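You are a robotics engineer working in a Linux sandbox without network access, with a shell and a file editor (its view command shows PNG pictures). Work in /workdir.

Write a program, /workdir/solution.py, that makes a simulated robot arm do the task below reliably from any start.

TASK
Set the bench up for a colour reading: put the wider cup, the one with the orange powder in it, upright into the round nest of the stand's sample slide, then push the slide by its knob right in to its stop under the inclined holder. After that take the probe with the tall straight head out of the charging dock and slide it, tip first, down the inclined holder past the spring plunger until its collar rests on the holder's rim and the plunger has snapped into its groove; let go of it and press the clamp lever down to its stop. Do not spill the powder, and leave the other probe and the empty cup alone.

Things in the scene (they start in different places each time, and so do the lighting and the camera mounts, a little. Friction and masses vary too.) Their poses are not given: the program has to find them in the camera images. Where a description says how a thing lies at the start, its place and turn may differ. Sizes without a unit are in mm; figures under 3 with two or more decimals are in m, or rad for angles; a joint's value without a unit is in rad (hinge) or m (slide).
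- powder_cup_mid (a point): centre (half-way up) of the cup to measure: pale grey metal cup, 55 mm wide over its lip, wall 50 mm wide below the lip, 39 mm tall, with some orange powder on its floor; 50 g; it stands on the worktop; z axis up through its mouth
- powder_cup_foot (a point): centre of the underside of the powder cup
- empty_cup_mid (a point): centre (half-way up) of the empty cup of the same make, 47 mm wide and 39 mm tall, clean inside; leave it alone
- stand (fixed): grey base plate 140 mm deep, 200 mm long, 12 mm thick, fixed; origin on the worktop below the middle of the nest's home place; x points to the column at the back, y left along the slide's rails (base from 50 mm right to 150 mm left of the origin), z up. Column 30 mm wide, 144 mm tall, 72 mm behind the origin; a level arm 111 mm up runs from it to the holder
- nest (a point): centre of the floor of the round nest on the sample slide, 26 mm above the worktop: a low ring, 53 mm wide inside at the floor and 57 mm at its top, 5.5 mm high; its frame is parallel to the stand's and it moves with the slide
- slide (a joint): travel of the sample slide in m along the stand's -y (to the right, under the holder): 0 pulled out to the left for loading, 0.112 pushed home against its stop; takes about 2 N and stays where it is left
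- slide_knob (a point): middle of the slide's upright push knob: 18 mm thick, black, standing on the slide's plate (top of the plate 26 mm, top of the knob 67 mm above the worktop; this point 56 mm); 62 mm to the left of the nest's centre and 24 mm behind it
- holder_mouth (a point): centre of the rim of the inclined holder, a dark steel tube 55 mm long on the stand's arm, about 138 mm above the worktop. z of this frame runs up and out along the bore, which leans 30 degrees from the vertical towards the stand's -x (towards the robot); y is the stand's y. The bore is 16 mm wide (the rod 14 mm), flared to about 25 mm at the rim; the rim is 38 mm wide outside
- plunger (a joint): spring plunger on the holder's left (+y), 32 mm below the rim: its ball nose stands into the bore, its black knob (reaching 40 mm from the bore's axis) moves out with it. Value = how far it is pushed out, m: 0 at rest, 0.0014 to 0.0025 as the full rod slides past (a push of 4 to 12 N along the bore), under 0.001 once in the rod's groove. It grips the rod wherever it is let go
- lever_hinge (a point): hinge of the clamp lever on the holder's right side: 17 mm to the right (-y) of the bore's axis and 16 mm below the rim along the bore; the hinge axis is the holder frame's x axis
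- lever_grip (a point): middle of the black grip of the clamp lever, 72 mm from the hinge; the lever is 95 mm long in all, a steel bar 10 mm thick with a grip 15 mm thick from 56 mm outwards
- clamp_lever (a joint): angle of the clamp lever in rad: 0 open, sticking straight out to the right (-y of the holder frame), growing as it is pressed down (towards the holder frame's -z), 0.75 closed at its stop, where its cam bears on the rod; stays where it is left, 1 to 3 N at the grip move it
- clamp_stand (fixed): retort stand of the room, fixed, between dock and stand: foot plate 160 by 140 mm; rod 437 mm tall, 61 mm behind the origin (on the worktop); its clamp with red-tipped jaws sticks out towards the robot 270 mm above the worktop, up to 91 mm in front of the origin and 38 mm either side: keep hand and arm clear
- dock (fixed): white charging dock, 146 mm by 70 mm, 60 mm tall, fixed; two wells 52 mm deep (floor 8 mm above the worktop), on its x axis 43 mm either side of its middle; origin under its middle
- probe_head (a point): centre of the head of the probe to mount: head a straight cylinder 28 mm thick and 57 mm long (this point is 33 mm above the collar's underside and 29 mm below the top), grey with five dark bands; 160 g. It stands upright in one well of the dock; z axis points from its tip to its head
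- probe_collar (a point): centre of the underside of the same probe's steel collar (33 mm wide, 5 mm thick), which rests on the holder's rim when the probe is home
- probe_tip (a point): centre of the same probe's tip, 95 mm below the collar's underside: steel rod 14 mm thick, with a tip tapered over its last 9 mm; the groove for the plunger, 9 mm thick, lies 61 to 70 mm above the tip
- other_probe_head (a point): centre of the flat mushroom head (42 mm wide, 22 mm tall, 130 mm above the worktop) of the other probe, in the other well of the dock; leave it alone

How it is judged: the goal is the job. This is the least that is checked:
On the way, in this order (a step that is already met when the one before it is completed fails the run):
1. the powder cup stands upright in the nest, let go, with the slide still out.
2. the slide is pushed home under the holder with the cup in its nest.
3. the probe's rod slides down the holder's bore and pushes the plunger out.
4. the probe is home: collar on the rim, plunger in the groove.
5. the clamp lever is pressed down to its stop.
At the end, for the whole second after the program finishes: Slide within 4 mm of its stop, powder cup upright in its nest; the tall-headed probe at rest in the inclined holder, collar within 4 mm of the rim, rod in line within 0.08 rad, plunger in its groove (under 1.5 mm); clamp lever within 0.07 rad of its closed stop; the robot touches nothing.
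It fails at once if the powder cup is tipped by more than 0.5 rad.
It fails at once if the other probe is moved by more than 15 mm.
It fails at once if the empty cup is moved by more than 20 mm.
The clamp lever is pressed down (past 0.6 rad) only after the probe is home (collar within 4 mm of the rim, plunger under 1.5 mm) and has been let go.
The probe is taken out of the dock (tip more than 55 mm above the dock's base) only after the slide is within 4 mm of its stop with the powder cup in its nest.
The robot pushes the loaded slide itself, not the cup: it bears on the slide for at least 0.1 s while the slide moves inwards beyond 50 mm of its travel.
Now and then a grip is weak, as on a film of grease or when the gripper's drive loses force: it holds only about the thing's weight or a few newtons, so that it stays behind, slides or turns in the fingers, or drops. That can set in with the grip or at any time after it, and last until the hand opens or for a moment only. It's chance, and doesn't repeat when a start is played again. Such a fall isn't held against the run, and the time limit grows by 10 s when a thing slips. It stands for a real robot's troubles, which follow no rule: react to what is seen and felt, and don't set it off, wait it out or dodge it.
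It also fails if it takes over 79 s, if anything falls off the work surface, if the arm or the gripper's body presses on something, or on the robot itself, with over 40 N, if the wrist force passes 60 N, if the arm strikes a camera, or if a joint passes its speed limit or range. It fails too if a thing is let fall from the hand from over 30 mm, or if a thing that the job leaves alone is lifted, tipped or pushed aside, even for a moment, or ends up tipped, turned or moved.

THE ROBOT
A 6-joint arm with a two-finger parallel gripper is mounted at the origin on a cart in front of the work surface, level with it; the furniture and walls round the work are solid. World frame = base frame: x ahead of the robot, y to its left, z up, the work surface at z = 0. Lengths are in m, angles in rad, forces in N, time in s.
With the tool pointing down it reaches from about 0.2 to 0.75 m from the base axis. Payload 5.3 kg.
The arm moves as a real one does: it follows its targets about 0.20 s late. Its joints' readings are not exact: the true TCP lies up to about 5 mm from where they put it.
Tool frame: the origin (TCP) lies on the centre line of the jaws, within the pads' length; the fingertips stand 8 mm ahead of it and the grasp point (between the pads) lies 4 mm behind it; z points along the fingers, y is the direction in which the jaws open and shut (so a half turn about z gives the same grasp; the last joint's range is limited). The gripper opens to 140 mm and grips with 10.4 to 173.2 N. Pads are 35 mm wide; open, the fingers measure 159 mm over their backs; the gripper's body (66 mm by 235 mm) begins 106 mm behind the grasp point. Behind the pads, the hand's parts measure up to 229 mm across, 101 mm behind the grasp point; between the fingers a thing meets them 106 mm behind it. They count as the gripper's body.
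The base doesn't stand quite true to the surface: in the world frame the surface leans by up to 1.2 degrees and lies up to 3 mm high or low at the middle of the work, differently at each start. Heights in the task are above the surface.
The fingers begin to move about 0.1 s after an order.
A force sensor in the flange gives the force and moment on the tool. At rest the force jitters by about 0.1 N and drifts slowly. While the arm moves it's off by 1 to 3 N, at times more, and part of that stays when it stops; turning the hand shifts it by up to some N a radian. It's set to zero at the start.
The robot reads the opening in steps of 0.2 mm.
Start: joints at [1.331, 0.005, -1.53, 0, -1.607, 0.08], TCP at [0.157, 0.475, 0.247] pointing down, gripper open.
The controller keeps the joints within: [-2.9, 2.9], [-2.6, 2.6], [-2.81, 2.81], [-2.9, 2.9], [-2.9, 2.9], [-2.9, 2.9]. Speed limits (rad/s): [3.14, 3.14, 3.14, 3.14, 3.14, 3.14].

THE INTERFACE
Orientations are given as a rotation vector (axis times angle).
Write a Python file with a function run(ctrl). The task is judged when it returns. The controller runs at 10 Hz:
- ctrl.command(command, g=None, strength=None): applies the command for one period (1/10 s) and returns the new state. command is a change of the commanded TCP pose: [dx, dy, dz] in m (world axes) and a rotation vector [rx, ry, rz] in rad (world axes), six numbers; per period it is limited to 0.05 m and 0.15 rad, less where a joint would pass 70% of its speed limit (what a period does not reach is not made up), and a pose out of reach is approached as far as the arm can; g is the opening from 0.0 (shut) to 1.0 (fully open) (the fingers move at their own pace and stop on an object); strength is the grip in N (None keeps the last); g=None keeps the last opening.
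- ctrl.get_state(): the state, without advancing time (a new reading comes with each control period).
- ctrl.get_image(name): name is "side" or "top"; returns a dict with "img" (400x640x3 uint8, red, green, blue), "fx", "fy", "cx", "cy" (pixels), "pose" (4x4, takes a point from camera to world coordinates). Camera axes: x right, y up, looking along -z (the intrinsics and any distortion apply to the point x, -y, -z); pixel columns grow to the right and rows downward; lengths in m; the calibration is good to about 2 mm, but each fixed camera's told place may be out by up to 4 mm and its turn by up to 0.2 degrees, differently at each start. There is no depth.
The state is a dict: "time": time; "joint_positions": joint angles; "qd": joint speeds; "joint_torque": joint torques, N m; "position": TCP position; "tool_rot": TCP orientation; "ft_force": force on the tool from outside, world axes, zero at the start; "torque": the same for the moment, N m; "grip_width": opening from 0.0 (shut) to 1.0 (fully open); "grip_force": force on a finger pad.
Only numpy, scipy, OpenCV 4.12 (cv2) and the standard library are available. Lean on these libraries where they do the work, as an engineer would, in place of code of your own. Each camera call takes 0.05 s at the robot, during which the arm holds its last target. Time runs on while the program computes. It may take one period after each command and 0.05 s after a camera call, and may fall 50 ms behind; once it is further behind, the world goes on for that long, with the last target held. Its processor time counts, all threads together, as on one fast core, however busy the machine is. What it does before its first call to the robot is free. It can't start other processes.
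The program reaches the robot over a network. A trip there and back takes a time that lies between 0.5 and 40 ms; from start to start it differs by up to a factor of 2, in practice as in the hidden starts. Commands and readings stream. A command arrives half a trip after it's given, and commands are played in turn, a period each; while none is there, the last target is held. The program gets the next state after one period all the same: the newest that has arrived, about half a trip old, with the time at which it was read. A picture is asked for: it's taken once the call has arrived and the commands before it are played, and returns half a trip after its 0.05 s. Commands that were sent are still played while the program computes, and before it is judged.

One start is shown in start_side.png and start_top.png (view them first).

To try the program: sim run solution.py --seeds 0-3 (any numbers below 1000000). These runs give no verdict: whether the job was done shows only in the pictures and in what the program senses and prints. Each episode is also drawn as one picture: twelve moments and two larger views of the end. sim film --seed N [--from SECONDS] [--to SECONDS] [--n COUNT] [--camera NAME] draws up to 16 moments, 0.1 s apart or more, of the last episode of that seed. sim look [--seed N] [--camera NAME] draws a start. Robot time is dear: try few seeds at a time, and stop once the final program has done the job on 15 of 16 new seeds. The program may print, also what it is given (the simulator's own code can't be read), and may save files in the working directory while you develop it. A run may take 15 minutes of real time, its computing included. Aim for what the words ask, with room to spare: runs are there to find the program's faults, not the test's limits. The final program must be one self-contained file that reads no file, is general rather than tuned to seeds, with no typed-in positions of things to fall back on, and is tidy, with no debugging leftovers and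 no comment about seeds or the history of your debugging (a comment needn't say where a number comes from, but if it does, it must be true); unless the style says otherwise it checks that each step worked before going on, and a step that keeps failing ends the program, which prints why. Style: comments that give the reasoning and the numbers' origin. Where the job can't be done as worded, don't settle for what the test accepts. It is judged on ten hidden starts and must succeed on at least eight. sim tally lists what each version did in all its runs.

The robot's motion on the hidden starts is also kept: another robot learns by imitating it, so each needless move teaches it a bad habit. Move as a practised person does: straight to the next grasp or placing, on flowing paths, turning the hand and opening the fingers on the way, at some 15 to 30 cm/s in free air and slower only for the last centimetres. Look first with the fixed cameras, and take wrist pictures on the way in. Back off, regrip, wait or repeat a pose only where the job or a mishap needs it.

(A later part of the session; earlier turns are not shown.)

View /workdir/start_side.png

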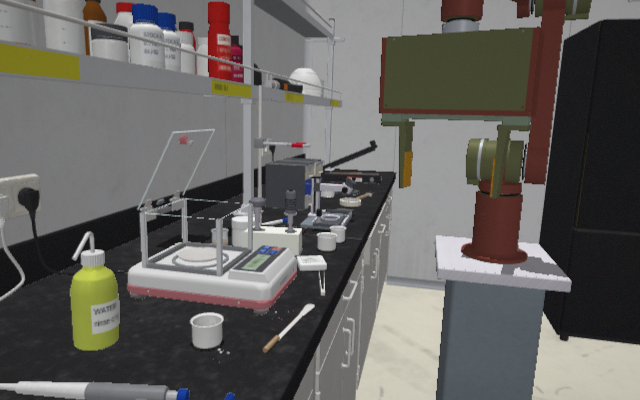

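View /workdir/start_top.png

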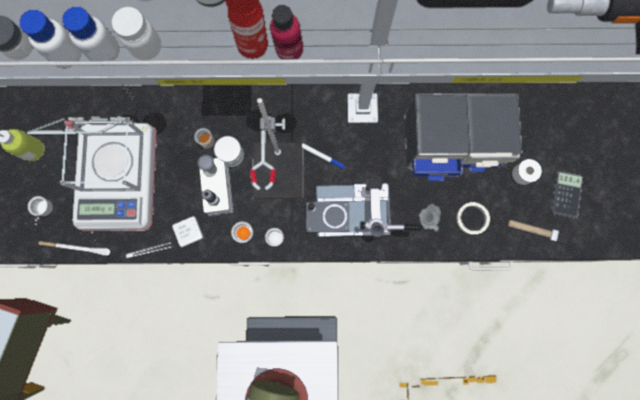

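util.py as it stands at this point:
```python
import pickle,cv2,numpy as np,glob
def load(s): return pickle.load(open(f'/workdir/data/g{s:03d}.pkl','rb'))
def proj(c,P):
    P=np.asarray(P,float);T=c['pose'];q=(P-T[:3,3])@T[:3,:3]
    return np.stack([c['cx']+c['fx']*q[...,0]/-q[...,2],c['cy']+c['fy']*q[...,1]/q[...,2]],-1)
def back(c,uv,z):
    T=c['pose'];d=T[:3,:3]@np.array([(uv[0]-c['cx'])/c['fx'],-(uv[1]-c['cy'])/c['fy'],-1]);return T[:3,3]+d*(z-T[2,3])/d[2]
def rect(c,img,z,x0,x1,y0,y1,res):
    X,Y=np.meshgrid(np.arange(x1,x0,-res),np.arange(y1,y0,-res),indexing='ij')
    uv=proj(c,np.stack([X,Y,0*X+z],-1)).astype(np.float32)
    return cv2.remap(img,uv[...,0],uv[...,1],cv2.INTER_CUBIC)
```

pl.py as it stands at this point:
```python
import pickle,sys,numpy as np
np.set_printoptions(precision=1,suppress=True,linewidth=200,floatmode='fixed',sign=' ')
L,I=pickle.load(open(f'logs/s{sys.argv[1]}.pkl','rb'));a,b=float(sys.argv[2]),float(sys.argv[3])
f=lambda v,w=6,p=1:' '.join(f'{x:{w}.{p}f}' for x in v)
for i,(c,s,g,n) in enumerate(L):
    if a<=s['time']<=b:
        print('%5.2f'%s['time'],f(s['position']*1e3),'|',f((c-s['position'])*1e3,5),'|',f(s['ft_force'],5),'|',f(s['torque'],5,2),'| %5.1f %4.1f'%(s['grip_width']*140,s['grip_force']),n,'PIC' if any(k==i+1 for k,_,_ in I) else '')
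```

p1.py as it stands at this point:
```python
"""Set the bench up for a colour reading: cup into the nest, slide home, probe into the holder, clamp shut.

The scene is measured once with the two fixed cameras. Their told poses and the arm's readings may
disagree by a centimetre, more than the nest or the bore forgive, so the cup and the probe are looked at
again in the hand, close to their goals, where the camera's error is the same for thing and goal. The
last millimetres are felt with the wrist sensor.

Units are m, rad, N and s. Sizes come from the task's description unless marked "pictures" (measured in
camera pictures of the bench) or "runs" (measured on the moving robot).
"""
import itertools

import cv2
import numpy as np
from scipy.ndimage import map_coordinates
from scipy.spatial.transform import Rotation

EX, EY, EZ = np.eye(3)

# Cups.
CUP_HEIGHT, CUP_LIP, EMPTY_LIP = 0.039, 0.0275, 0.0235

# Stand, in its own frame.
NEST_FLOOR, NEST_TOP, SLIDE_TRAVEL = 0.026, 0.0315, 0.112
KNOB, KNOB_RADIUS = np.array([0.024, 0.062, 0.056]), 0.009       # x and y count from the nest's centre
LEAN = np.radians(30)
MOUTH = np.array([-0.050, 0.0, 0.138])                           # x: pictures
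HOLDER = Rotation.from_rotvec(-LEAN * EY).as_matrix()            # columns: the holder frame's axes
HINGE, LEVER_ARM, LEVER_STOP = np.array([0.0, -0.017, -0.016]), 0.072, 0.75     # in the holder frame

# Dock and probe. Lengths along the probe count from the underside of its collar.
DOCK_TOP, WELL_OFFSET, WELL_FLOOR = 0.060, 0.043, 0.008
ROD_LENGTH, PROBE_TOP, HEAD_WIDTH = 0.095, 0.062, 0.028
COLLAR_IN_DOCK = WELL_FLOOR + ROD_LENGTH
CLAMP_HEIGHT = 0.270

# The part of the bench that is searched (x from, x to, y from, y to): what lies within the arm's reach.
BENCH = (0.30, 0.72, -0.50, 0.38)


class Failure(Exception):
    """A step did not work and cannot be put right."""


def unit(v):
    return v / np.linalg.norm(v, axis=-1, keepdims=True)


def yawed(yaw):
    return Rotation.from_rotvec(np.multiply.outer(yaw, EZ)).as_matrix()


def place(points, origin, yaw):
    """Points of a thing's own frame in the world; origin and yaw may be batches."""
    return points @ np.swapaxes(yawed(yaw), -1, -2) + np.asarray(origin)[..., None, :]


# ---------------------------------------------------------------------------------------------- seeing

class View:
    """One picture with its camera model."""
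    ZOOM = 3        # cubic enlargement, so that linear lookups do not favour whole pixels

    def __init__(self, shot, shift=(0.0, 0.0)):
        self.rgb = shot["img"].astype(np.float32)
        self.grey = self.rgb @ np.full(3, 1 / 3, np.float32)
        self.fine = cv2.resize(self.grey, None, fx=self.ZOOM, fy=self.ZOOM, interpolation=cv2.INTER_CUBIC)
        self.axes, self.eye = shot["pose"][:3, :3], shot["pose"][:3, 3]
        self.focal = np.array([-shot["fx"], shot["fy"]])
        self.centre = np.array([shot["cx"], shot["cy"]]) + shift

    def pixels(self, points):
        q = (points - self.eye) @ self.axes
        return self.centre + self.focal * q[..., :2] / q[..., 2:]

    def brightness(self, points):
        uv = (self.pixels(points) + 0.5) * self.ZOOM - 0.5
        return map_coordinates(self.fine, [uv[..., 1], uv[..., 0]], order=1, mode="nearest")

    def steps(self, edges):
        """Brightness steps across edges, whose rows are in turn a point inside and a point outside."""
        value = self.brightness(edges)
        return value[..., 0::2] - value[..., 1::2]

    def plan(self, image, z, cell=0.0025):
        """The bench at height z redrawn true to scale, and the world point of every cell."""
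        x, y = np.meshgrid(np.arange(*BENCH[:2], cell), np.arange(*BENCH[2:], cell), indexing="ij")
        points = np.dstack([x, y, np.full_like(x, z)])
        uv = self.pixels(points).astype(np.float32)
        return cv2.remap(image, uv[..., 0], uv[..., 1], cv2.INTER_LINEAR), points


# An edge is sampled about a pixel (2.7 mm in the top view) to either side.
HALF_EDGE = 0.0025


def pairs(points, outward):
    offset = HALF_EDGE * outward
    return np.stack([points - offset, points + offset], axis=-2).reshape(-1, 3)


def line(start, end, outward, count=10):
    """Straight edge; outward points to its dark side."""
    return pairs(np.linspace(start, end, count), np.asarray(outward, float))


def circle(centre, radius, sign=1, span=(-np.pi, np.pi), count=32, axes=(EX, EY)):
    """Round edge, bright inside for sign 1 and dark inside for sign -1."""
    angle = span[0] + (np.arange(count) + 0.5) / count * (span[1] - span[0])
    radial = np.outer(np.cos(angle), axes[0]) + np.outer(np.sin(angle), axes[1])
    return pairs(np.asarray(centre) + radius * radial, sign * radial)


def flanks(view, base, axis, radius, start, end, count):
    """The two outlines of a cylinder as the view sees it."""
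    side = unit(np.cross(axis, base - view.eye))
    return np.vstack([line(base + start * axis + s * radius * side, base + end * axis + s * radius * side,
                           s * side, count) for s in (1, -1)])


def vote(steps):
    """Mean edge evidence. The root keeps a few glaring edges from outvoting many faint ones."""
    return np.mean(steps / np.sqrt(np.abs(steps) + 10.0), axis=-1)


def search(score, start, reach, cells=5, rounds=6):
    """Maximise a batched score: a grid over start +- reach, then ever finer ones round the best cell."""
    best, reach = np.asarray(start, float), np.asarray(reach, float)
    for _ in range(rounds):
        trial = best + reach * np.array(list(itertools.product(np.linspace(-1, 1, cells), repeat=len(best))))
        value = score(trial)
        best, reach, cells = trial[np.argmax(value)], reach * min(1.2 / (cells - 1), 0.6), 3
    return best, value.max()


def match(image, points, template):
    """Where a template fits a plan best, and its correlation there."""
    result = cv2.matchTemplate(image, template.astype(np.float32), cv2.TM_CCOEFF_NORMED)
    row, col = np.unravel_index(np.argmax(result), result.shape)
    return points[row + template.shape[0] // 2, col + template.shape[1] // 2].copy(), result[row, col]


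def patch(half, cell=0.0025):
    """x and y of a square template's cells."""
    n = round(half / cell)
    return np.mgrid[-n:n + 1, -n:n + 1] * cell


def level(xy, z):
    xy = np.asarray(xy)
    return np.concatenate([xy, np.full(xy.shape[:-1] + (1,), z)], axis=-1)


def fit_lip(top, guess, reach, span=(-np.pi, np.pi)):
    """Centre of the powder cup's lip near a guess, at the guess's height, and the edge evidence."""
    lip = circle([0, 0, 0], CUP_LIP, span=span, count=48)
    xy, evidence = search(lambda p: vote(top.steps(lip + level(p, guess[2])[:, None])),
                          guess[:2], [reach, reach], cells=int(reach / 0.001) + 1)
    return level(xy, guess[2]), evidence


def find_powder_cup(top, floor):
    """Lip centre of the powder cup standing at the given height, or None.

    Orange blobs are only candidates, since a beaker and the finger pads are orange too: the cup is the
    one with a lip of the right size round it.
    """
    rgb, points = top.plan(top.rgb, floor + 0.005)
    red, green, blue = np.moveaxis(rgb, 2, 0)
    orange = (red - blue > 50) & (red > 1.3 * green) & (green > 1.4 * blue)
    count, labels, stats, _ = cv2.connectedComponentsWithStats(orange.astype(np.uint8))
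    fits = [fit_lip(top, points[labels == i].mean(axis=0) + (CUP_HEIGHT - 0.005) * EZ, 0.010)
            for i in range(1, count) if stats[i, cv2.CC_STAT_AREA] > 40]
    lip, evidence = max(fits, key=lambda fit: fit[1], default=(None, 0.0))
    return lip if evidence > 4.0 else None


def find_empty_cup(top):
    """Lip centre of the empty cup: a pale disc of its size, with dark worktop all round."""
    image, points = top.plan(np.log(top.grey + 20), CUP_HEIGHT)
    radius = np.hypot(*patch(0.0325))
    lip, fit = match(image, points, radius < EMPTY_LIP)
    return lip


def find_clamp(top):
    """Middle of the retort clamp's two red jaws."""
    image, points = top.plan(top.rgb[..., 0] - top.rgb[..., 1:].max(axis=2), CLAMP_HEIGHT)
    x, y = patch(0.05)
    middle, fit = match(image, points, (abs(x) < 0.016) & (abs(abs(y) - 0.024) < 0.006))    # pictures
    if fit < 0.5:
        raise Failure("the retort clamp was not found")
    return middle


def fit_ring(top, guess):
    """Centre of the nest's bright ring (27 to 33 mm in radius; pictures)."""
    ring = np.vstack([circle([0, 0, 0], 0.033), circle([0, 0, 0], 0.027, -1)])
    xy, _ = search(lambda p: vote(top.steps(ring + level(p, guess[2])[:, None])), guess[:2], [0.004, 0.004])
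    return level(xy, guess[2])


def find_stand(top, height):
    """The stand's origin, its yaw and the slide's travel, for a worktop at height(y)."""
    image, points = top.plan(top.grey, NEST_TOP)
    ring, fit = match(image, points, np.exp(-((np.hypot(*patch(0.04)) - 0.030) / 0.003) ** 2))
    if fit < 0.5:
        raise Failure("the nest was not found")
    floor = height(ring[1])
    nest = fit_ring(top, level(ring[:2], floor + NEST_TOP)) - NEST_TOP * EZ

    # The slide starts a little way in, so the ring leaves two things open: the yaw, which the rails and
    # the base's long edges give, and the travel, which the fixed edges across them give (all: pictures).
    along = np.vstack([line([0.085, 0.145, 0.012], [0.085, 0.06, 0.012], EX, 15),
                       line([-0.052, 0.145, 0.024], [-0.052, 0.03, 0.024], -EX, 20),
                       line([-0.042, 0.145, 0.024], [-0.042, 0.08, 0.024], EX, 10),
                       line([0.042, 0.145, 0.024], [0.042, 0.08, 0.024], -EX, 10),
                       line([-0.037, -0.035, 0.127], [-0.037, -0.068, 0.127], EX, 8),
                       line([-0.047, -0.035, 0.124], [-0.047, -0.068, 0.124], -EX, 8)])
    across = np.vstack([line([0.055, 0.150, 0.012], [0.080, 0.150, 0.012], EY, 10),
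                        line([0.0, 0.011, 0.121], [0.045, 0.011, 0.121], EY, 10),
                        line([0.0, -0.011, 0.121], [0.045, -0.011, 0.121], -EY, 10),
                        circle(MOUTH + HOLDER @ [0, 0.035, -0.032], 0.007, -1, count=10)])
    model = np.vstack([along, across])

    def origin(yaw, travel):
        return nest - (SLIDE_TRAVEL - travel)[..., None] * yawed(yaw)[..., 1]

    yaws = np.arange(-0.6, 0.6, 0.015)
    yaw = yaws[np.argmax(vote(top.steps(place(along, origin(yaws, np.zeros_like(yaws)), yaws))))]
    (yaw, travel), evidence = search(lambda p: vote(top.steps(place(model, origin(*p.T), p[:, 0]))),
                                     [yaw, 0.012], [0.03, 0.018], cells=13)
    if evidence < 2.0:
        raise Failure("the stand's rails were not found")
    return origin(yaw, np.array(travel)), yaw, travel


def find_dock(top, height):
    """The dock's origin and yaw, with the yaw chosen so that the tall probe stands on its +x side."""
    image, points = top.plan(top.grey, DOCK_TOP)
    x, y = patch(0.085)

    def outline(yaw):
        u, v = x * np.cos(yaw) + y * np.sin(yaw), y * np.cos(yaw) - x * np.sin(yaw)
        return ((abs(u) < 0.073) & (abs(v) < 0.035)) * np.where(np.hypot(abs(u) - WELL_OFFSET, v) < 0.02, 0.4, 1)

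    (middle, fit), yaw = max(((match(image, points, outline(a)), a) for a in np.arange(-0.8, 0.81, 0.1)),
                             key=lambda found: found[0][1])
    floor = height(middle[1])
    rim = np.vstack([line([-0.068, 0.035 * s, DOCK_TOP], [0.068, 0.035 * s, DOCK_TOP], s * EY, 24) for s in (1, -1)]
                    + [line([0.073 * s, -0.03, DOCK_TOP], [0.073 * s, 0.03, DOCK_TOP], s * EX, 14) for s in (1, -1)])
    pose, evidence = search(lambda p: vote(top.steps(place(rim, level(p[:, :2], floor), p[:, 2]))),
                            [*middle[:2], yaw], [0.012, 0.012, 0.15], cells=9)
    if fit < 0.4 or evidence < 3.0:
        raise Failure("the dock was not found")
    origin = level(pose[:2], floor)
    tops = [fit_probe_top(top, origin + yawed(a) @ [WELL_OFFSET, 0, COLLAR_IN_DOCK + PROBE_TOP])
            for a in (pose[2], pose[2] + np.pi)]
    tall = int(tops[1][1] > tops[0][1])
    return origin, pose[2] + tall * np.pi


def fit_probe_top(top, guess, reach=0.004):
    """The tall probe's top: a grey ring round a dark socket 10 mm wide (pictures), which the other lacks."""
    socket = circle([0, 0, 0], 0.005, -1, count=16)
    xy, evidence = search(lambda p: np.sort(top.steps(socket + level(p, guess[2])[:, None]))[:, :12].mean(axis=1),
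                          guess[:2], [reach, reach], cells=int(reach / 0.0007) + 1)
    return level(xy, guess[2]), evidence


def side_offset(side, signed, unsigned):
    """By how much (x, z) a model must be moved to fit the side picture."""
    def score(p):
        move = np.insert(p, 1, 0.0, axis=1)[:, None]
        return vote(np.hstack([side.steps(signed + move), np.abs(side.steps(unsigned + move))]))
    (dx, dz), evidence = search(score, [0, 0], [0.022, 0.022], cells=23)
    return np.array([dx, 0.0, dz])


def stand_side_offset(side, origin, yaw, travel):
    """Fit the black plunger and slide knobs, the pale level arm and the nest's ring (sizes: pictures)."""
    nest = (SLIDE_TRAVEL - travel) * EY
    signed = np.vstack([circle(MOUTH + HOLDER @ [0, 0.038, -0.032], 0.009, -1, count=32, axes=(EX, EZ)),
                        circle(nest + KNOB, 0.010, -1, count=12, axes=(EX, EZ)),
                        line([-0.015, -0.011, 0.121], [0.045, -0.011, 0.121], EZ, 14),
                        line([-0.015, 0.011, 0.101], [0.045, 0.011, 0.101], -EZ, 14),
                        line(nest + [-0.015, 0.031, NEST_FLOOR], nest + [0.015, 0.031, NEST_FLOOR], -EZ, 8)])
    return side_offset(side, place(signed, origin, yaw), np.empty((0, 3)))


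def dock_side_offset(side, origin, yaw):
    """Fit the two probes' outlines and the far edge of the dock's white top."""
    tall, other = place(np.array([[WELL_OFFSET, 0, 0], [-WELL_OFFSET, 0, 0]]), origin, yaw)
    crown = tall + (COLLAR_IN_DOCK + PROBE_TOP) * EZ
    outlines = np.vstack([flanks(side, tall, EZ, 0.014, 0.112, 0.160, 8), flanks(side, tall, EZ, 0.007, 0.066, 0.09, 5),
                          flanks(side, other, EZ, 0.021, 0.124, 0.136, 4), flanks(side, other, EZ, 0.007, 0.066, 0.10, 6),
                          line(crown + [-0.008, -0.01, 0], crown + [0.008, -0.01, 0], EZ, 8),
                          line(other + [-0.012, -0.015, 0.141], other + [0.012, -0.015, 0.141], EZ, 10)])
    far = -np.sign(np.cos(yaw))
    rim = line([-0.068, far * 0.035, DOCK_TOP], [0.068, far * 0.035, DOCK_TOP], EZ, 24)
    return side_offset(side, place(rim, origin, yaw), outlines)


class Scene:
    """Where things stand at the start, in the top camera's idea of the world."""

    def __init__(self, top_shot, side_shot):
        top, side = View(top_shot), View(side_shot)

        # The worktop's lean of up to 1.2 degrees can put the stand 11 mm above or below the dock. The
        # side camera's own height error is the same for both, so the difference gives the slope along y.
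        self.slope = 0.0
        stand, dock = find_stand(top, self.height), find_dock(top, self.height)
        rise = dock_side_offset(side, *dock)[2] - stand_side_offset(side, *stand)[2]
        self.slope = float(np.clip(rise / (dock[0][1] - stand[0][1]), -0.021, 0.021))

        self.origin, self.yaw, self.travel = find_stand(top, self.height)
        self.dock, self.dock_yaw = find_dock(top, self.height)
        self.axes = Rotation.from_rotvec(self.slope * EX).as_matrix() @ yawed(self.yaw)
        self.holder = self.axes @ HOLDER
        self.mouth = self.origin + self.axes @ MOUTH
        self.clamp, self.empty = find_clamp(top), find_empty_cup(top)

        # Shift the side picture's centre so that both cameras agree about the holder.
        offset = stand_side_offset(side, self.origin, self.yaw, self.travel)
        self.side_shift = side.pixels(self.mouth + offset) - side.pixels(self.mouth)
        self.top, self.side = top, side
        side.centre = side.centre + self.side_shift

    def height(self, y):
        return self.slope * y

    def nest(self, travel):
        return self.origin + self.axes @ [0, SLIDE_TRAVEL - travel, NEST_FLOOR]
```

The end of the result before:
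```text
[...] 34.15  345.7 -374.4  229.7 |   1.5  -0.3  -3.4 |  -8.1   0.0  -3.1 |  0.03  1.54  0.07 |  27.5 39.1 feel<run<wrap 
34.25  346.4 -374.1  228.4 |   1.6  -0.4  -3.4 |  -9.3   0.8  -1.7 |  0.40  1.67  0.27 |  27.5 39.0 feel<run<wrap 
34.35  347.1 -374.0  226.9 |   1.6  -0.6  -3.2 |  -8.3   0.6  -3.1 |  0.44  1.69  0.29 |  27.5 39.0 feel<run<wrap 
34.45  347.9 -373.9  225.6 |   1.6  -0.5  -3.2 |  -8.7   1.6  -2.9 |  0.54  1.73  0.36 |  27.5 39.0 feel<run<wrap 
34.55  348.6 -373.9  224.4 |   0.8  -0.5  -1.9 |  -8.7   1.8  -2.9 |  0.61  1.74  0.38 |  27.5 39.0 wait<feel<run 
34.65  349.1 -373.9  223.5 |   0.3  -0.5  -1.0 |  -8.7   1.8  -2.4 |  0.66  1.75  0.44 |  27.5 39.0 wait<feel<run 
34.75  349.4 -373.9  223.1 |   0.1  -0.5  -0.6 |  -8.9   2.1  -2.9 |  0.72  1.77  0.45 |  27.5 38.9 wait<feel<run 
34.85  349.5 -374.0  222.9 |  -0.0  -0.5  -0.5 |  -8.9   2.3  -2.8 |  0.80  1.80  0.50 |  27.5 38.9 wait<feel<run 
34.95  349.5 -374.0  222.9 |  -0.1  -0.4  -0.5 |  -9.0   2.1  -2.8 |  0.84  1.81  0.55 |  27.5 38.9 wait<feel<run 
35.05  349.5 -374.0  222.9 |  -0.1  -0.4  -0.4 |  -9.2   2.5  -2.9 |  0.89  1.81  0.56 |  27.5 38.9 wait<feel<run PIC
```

```bash
cd /workdir; python3 pl.py 1 16.5 21 | cut -c1-125; cat > pv.py <<'E'
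from util import *
import sys
from scipy.spatial.transform import Rotation as Ro
L,I=pickle.load(open(f'logs/s{sys.argv[1]}.pkl','rb'));ims=[]
sel=eval(sys.argv[2]) if len(sys.argv)>2 else range(len(I))
for j in sel:
    k,n,c=I[j]
    if k==0: continue
    s=L[k-1][1];p=s['position']+Ro.from_rotvec(s['tool_rot']).as_matrix()[:,2]*.02;u,v=proj(c,p).astype(int)
    a=cv2.resize(cv2.getRectSubPix(c['img'],(96,96),(float(u),float(v))),None,fx=4,fy=4,interpolation=cv2.INTER_CUBIC)
    cv2.putText(a,'%d %.1f'%(j,s['time']),(5,20),0,.6,(255,255,0),2);ims.append(a)
while len(ims)%4: ims.append(0*ims[0])
cv2.imwrite('pics/a.png',np.vstack([np.hstack(ims[i:i+4]) for i in range(0,len(ims),4)])[...,::-1])
E
python3 pv.py 1 'range(2,22)'
```

View /workdir/pics/a.png

```text
16.56  460.5 -252.0   57.3 |   1.0 -12.6  -0.5 |  -8.1   1.9  -1.4 |  0.47  0.71 -0.01 |   0.4  1.0 go<run<wrap 
16.66  461.0 -257.6   57.3 |   0.7  -9.5  -0.5 |  -8.1   1.7  -0.2 |  0.44  0.65 -0.03 |   0.4  1.0 go<run<wrap 
16.76  461.6 -262.4   57.3 |   0.2  -4.8  -0.6 |  -7.5   1.3   0.1 |  0.37  0.55 -0.03 |   0.4  0.9 wait<run<wrap 
16.86  461.9 -265.2   57.3 |  -0.1  -2.0  -0.5 |  -7.1   1.5   0.1 |  0.33  0.46 -0.02 |   0.4  0.8 wait<run<wrap 
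16.96  462.0 -266.2   57.3 |  -0.2  -0.9  -0.5 |  -7.1   1.3   0.5 |  0.35  0.43 -0.03 |   0.4  0.8 wait<run<wrap 
17.06  462.0 -266.6   57.3 |  -0.1  -1.7  -0.6 |  -7.3   1.3   0.6 |  0.37  0.39 -0.01 |   0.4  0.8 feel<run<wrap 
17.16  462.0 -267.0   57.3 |  -0.0  -2.6  -0.5 |  -7.1   1.9   0.6 |  0.40  0.36 -0.02 |   0.4  0.8 feel<run<wrap 
17.26  462.1 -267.9   57.3 |  -0.0  -2.8  -0.6 |  -7.3   1.5   0.1 |  0.40  0.36 -0.02 |   0.4  0.8 feel<run<wrap 
17.36  462.2 -269.0   57.3 |   0.0  -2.9  -0.5 |  -6.5   1.5  -0.1 |  0.39  0.32 -0.02 |   0.4  0.8 feel<run<wrap 
17.46  462.3 -270.2   57.3 |   0.0  -2.9  -0.5 |  -6.6   1.7   0.4 |  0.41  0.30 -0.03 |   0.4  0.8 feel<run<wrap 
17.56  462.4 -271.4   57.3 |   0.0  -2.9  -0.5 |  -6.9   1.8   0.1 |  0.40  0.28 -0.03 |   0.4  0.8 feel<run<wrap 
17.66  462.5 -272.6   57.3 |   0.1  -2.9  -0.5 |  -7.0   1.8  -0.0 |  0.42  0.28 -0.02 |   0.4  0.8 feel<run<wrap 
17.76  462.6 -273.8   57.3 |   0.1  -2.9  -0.5 |  -6.6   2.1   0.3 |  0.41  0.27 -0.03 |   0.4  0.8 feel<run<wrap 
17.86  462.7 -275.0   57.3 |   0.1  -2.9  -0.5 |  -6.2   2.2   0.6 |  0.40  0.27 -0.02 |   0.4  0.8 feel<run<wrap 
17.96  462.8 -276.2   57.3 |   0.1  -2.9  -0.5 |  -6.7   2.1  -0.2 |  0.41  0.27 -0.02 |   0.4  0.8 feel<run<wrap 
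18.06  462.9 -277.4   57.3 |   0.1  -2.9  -0.5 |  -6.4   2.0   0.3 |  0.40  0.26 -0.01 |   0.4  0.8 feel<run<wrap 
18.16  463.0 -278.6   57.3 |   0.1  -2.9  -0.5 |  -6.6   1.4   0.4 |  0.41  0.27 -0.02 |   0.4  0.8 feel<run<wrap 
18.26  463.1 -279.8   57.3 |   0.1  -2.9  -0.5 |  -6.2   1.6   0.4 |  0.41  0.26 -0.03 |   0.4  0.8 feel<run<wrap 
18.36  463.2 -281.0   57.3 |   0.1  -2.9  -0.5 |  -6.7   1.7   0.3 |  0.40  0.25 -0.02 |   0.4  0.8 feel<run<wrap 
18.46  463.3 -282.2   57.3 |   0.1  -2.9  -0.5 |  -6.9   1.3   0.6 |  0.42  0.25 -0.03 |   0.4  0.8 feel<run<wrap 
18.56  463.4 -283.3   57.3 |   0.1  -2.9  -0.5 |  -6.9   1.3  -0.0 |  0.41  0.26 -0.02 |   0.4  0.8 feel<run<wrap 
18.66  463.5 -284.5   57.3 |   0.1  -2.9  -0.4 |  -6.5   1.6   0.2 |  0.41  0.25 -0.03 |   0.4  0.8 feel<run<wrap 
18.76  463.6 -285.7   57.3 |   0.1  -2.9  -0.4 |  -6.5   1.3   0.1 |  0.40  0.27 -0.04 |   0.4  0.8 feel<run<wrap 
18.86  463.8 -286.9   57.3 |   0.1  -2.9  -0.4 |  -6.6   1.5   0.4 |  0.53  0.29 -0.03 |   0.4  1.2 feel<run<wrap 
18.96  463.7 -287.2   57.3 |   0.3  -3.8  -0.4 |  -4.8  11.5   2.9 |  3.04 -0.13  0.01 |   0.4  5.9 feel<run<wrap 
19.06  463.7 -287.4   57.3 |   0.3  -3.7  -0.4 |  -4.8  17.8   5.1 |  4.63 -0.21  0.02 |   0.4  9.0 wait<feel<run 
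19.16  463.7 -287.4   57.3 |   0.3  -3.6  -0.4 |  -5.2  20.4   6.4 |  5.32 -0.13  0.01 |   0.4 10.4 wait<feel<run 
19.26  463.7 -287.4   57.3 |   0.3  -3.6  -0.4 |  -5.5  20.8   6.8 |  5.49 -0.04  0.02 |   0.4 10.8 wait<feel<run 
19.36  463.7 -287.4   57.3 |   0.3  -3.6  -0.4 |  -5.8  21.4   6.9 |  5.53  0.00  0.02 |   0.4 10.9 wait<feel<run 
19.46  463.7 -287.4   57.3 |   0.3  -3.6  -0.4 |  -5.5  21.3   7.1 |  5.55  0.03 -0.00 |   0.4 10.9 wait<feel<run 
19.56  463.7 -287.4   57.3 |   0.3  -3.6  -0.4 |  -5.8  21.2   7.1 |  5.55  0.03  0.01 |   0.4 10.9 wait<feel<run PIC
19.83  463.7 -287.4   57.3 |   0.0  -0.3  -0.4 |  -5.8  21.3   6.8 |  5.54  0.05  0.00 |   0.4 10.9 go<run<wrap 
19.93  463.5 -285.3   57.2 |  -0.7   6.9  -0.2 |  -6.0  40.1  23.0 | 10.30  0.06  0.02 |   5.1 20.8 go<run<wrap 
20.03  463.3 -282.3   57.2 |  -2.6  15.1   5.2 | -12.1  37.6  21.8 |  9.85  1.58 -0.06 |  11.3 20.6 go<run<wrap 
20.13  462.5 -275.4   57.6 |  -4.9  17.2  16.6 |  -5.2  39.0   3.5 | 10.32 -0.23  0.07 |  25.3 20.0 go<run<wrap 
20.23  460.9 -263.9   58.9 |  -7.3  17.0  30.6 |   7.3  41.5 -31.3 | 11.11 -3.06  0.41 |  48.7 17.0 go<run<wrap 
20.33  458.9 -259.1   69.8 |  -9.1  23.6  35.0 |  -5.7   0.2  -2.1 |  0.10  0.02 -0.01 |  58.5  0.0 go<run<wrap 
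20.43  456.2 -253.5   86.0 | -10.5  29.4  34.1 |  -5.2  -0.5  -1.2 | -0.07  0.06 -0.01 |  59.8  0.0 go<run<wrap 
20.53  452.6 -242.6  101.4 | -10.7  29.8  34.0 |  -5.5  -0.1   0.2 |  0.01  0.04 -0.03 |  60.0  0.0 go<run<wrap 
20.63  448.9 -231.4  116.8 | -11.0  30.0  33.9 |  -6.1  -1.1  -0.5 |  0.00  0.04 -0.04 |  60.0  0.0 go<run<wrap 
20.73  444.7 -219.8  131.7 | -10.8  29.8  34.3 |  -5.6  -0.6   0.0 |  0.01  0.03 -0.04 |  60.0  0.0 go<run<wrap 
20.83  439.4 -207.9  145.7 |  -9.5  29.2  35.7 |  -5.9  -1.2   0.2 |  0.02  0.03 -0.01 |  60.0  0.0 go<run<wrap 
20.93  433.7 -195.8  159.0 |  -7.4  29.6  36.8 |  -6.1  -1.0  -1.0 |  0.03  0.09 -0.01 |  60.0  0.0 go<run<wrap
```

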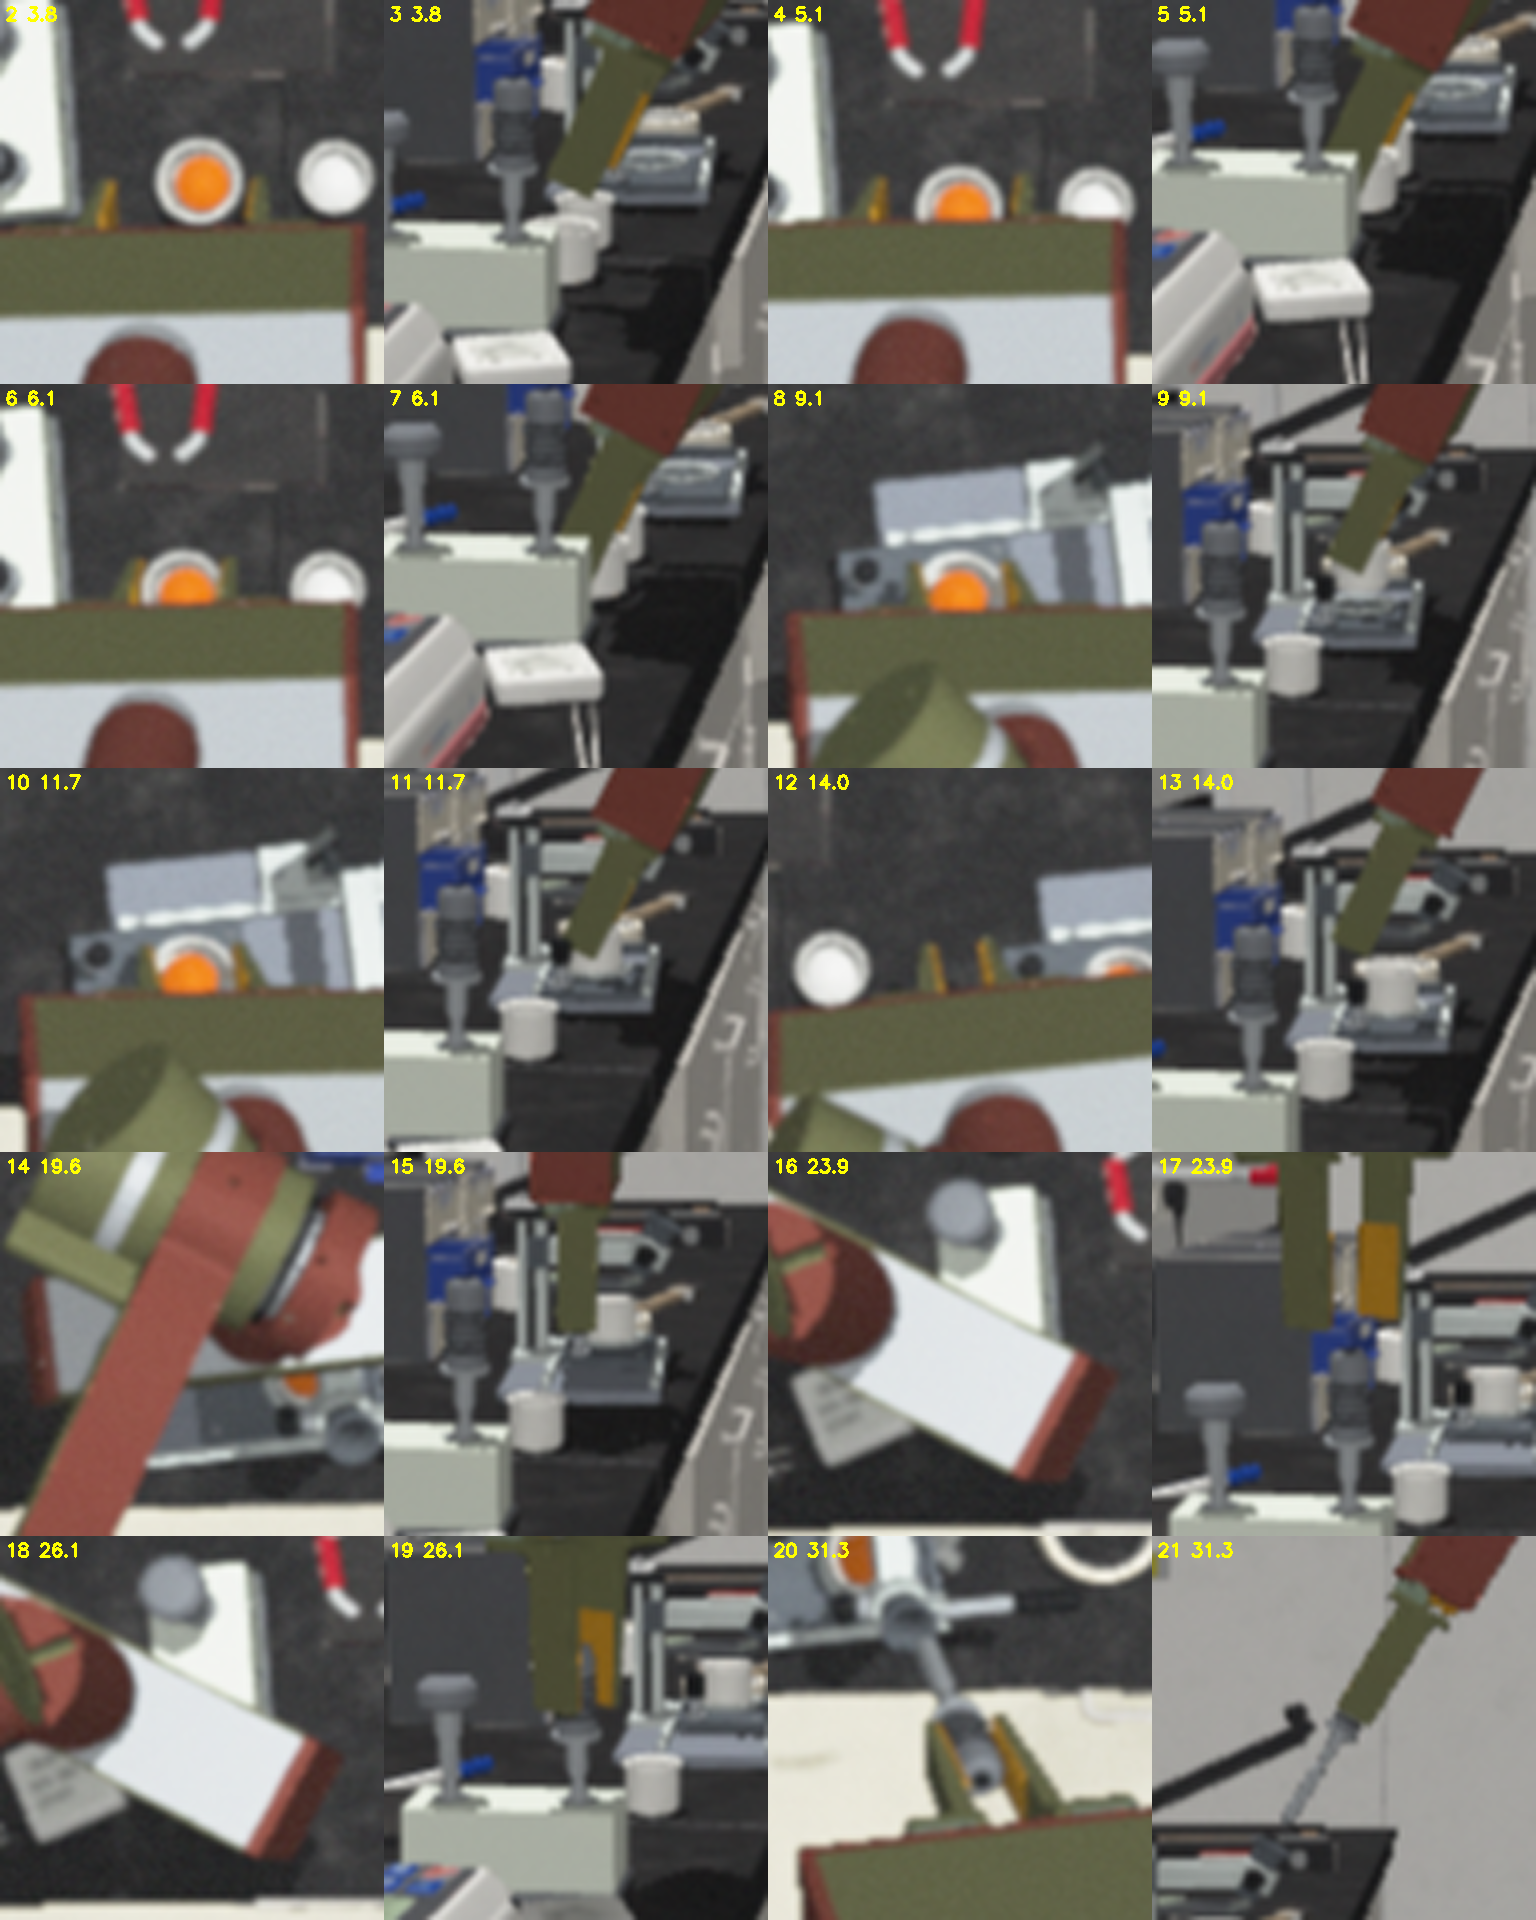

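```bash
cd /workdir; python3 - <<'E'
s=open('p1.py').read()
s=s.replace('''    """One picture with its camera model."""
    ZOOM = 3        # cubic enlargement, so that linear lookups do not favour whole pixels

    def __init__(self, shot, shift=(0.0, 0.0)):
        self.rgb = shot["img"].astype(np.float32)
        self.grey = self.rgb @ np.full(3, 1 / 3, np.float32)
        self.fine =''','''    """One picture with its camera model; shade turns the colours into the brightness that is looked at."""
    ZOOM = 3        # cubic enlargement, so that linear lookups do not favour whole pixels

    def __init__(self, shot, shade=grey, shift=(0.0, 0.0)):
        self.rgb = shot["img"].astype(np.float32)
        self.grey = shade(self.rgb)
        self.fine =''')
s=s.replace('''class View:''','''def grey(rgb):
    return rgb @ np.full(3, 1 / 3, np.float32)


def warmth(rgb):
    """Bright on the olive, red and orange hand, dark on the grey and white bench, whatever the light."""
    return np.clip(300 * (rgb @ np.float32([0.5, 0.5, -1])) / (grey(rgb) + 20), 0, 100)


def change_from(before):
    """Bright where something has come into view, so that the cluttered background drops out."""
    return lambda rgb: np.minimum(grey(np.abs(rgb - before.rgb)), 70)


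class View:''')
s+='''

def hand_error(top, position, axes, width):
    """How far (x, y) the top camera sees the tilted hand from where the joints put it, or None."""
    edges = [line([0.033, -0.11, -0.112], [0.033, 0.11, -0.112], EX, 16)]     # the body's lower front edge
    eye = (top.eye - position) @ axes
    for s in (1, -1):
        pad, back = s * width / 2, s * (width / 2 + FINGER)
        # Where the camera sees a finger's broad face, the outline is that face's far edge.
        for y, out in ((pad, -s), (back, s)):
            if (eye[1] - y) * out > 0:
                edges.append(line([0.015, y, FINGERTIP], [-0.005, y, FINGERTIP], out * EY, 12))
            else:
                edges.append(line([PAD, y, FINGERTIP - 0.004], [PAD, y, -0.035], out * EY, 12))
        edges.append(line([PAD, pad + s * 0.002, FINGERTIP], [PAD, back - s * 0.002, FINGERTIP], EX + EZ, 4))
    model = position + np.vstack(edges) @ axes.T
    xy, evidence = search(lambda p: vote(top.steps(model + level(p, 0.0)[:, None])), [0, 0], [0.016, 0.016], cells=17)
    print('hand',(xy*1e3).round(1),round(evidence,1)) #DBG
    return level(xy, 0.0) if evidence > 2.5 else None


def fit_held_lip(top, guess):
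    """Lip centre of the cup in the tilted hand, from the arc that shows in front of the fingers."""
    arc = (-1.0, 1.0)
    lip = np.vstack([circle([0, 0, 0], CUP_LIP, span=arc), circle([0, 0, 0], 0.0235, -1, span=arc)])
    xy, evidence = search(lambda p: vote(top.steps(lip + level(p, guess[2])[:, None])),
                          guess[:2], [0.008, 0.008], cells=11)
    print('lip',((xy-guess[:2])*1e3).round(1),round(evidence,1)) #DBG
    return level(xy, guess[2]), evidence


def probe_outline(view, collar, axis):
    """Edges of a probe's rod and collar, in the frame of its collar with z along its axis."""
    side = unit(np.cross(axis, collar - view.eye))
    sides = [line(s * r * side - a * axis, s * r * side - b * axis, s * side, n) for s in (1, -1)
             for r, a, b, n in ((0.007, 0.005, 0.022, 5), (0.007, 0.037, 0.084, 14))]
    away = unit(np.cross(axis, side))
    away *= np.sign(away @ (collar - view.eye))
    shoulder = 0.011 * away * np.sign(axis @ (view.eye - collar))
    ends = [line(s * 0.011 * side + shoulder, s * 0.014 * side + 0.7 * shoulder, -axis, 5) for s in (1, -1)]
    ends += [line(s * 0.0165 * side + 0.001 * axis, s * 0.0165 * side + 0.005 * axis, s * side, 3) for s in (1, -1)]
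    ends.append(line(-0.002 * side - ROD_LENGTH * axis, 0.002 * side - ROD_LENGTH * axis, -axis, 6))
    return np.vstack(sides), np.vstack(ends)


def fit_held_probe(sights, depth, angle):
    """The probe in the hand: its collar in the tool frame, its turn about the jaws' axis, and the evidence.

    sights are (view, TCP, tool axes); depth is how far ahead of the TCP the collar is expected.
    The pads keep the probe in their plane, but a weak grip lets it swing and slide there.
    """
    def pitched(a):
        return Rotation.from_rotvec(np.multiply.outer(a, EY)).as_matrix()

    def score(p, near, with_ends):
        """Rows of p: the turn, and the collar across the pads, between them and along the probe."""
        total = 0.0
        for view, position, axes in sights:
            frame = axes @ pitched(near[0])
            sides, ends = probe_outline(view, position + frame @ near[1:], -frame[:, 2])
            model = (np.vstack([sides, ends]) if with_ends else sides) @ frame
            total += vote(view.steps(position + (model + p[:, None, 1:]) @ np.swapaxes(axes @ pitched(p[:, 0]), 1, 2)))
        return total / len(sights)

    best = np.array([angle, 0.0, 0.0, depth])
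    for free, reach, cells, rounds, with_ends in (([0, 1], [0.66, 0.012], 25, 3, False),
                                                  ([2, 3], [0.008, 0.030], 15, 2, True),
                                                  ([0, 1, 2, 3], [0.03, 0.002, 0.002, 0.003], 3, 6, True)):
        def partial(values):
            p = np.tile(best, (len(values), 1))
            p[:, free] = values
            return score(p, best, with_ends)
        best[free], evidence = search(partial, best[free], reach, cells, rounds)
    print('probe',round(best[0],3),(best[1:]*1e3).round(1),round(evidence,1)) #DBG
    return pitched(best[0]) @ best[1:], best[0], evidence
'''
s=s.replace('''CLAMP_HEIGHT = 0.270
''','''CLAMP_HEIGHT = 0.270

# Hand: half a pad's width, a finger's thickness, and how far the tips stand ahead of the TCP.
PAD, FINGER, FINGERTIP = 0.0175, 0.0095, 0.008
''')
open('p1.py','w').write(s)
E
cat > th.py <<'E'
from util import *
from p1 import *
import time
L,I=pickle.load(open('logs/s1.pkl','rb'));sc=Scene(I[0][2],I[1][2]);ims=[]
def st(j):
    s=L[I[j][0]-1][1];return s['position'],Rotation.from_rotvec(s['tool_rot']).as_matrix(),s['grip_width']*.14
lip=find_powder_cup(sc.top,0);print(lip,sc.nest(sc.travel))
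for j in(2,4,6,8,10,20): hand_error(View(I[j][2],warmth),*st(j))
for j in (6,8,10):
    p,R,_=st(j);fit_held_lip(View(I[j][2]),p-.012*R[:,2])
print(fit_lip(View(I[12][2]),sc.nest(sc.travel)+.039*EZ,.005,(-.8,.8)))
for j in (20,22):
    t=time.process_time();V=[View(I[j][2],change_from(sc.top)),View(I[j+1][2],change_from(sc.side),sc.side_shift)]
    p,R,_=st(j);c,a,e=fit_held_probe([(v,p,R) for v in V],.026,0);print(time.process_time()-t)
    ax=-R@[np.sin(a),0,np.cos(a)];C=p+R@c;print('tip in holder',(C-.095*ax-sc.mouth)@sc.holder,ax@sc.holder)
    for v in V:
        u=v.pixels(C-.03*ax).astype(int)-32
        im=cv2.cvtColor(cv2.resize((v.grey[u[1]:u[1]+64,u[0]:u[0]+64]*3).astype(np.uint8),None,fx=8,fy=8,interpolation=cv2.INTER_CUBIC),8)
        e=np.vstack(probe_outline(v,C,ax))+C
        for k,q in enumerate((v.pixels(e)-u+.5)*8): cv2.circle(im,tuple(q.astype(int)),2,(0,0,255) if k%2 else (0,200,0),-1)
        ims.append(im)
cv2.imwrite('pics/a.png',np.hstack(ims))
E
OMP_NUM_THREADS=1 python3 th.py
```

View /workdir/pics/a.png

```text
[0.45764105 0.02312156 0.039     ] [ 0.43722352 -0.26292478  0.02675691]
hand [-0.6  5.6] 7.0
hand [0.  5.7] 6.2
hand [-0.5  6.3] 6.7
hand [-3.   2.3] 7.2
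hand [-3.   2.2] 7.4
hand [-6.1 -0.3] 6.8
lip [-0.3  5.4] 7.1
lip [0.  4.1] 6.6
lip [-0.1  3.5] 6.3
(array([ 0.4408072 , -0.25975198,  0.06575691]), np.float32(8.21363))
probe -0.004 [ 0.8  2.9 26. ] 4.7
0.136814137
tip in holder [ 0.00110663 -0.00230401  0.02119895] [ 0.00317188 -0.00340104  0.99998919]
probe -0.027 [ 2.2  5.5 26.6] 3.4
0.4909079970000003
tip in holder [-0.0006567  -0.00456017 -0.02528073] [ 0.02608516 -0.00445698  0.99964979]
```

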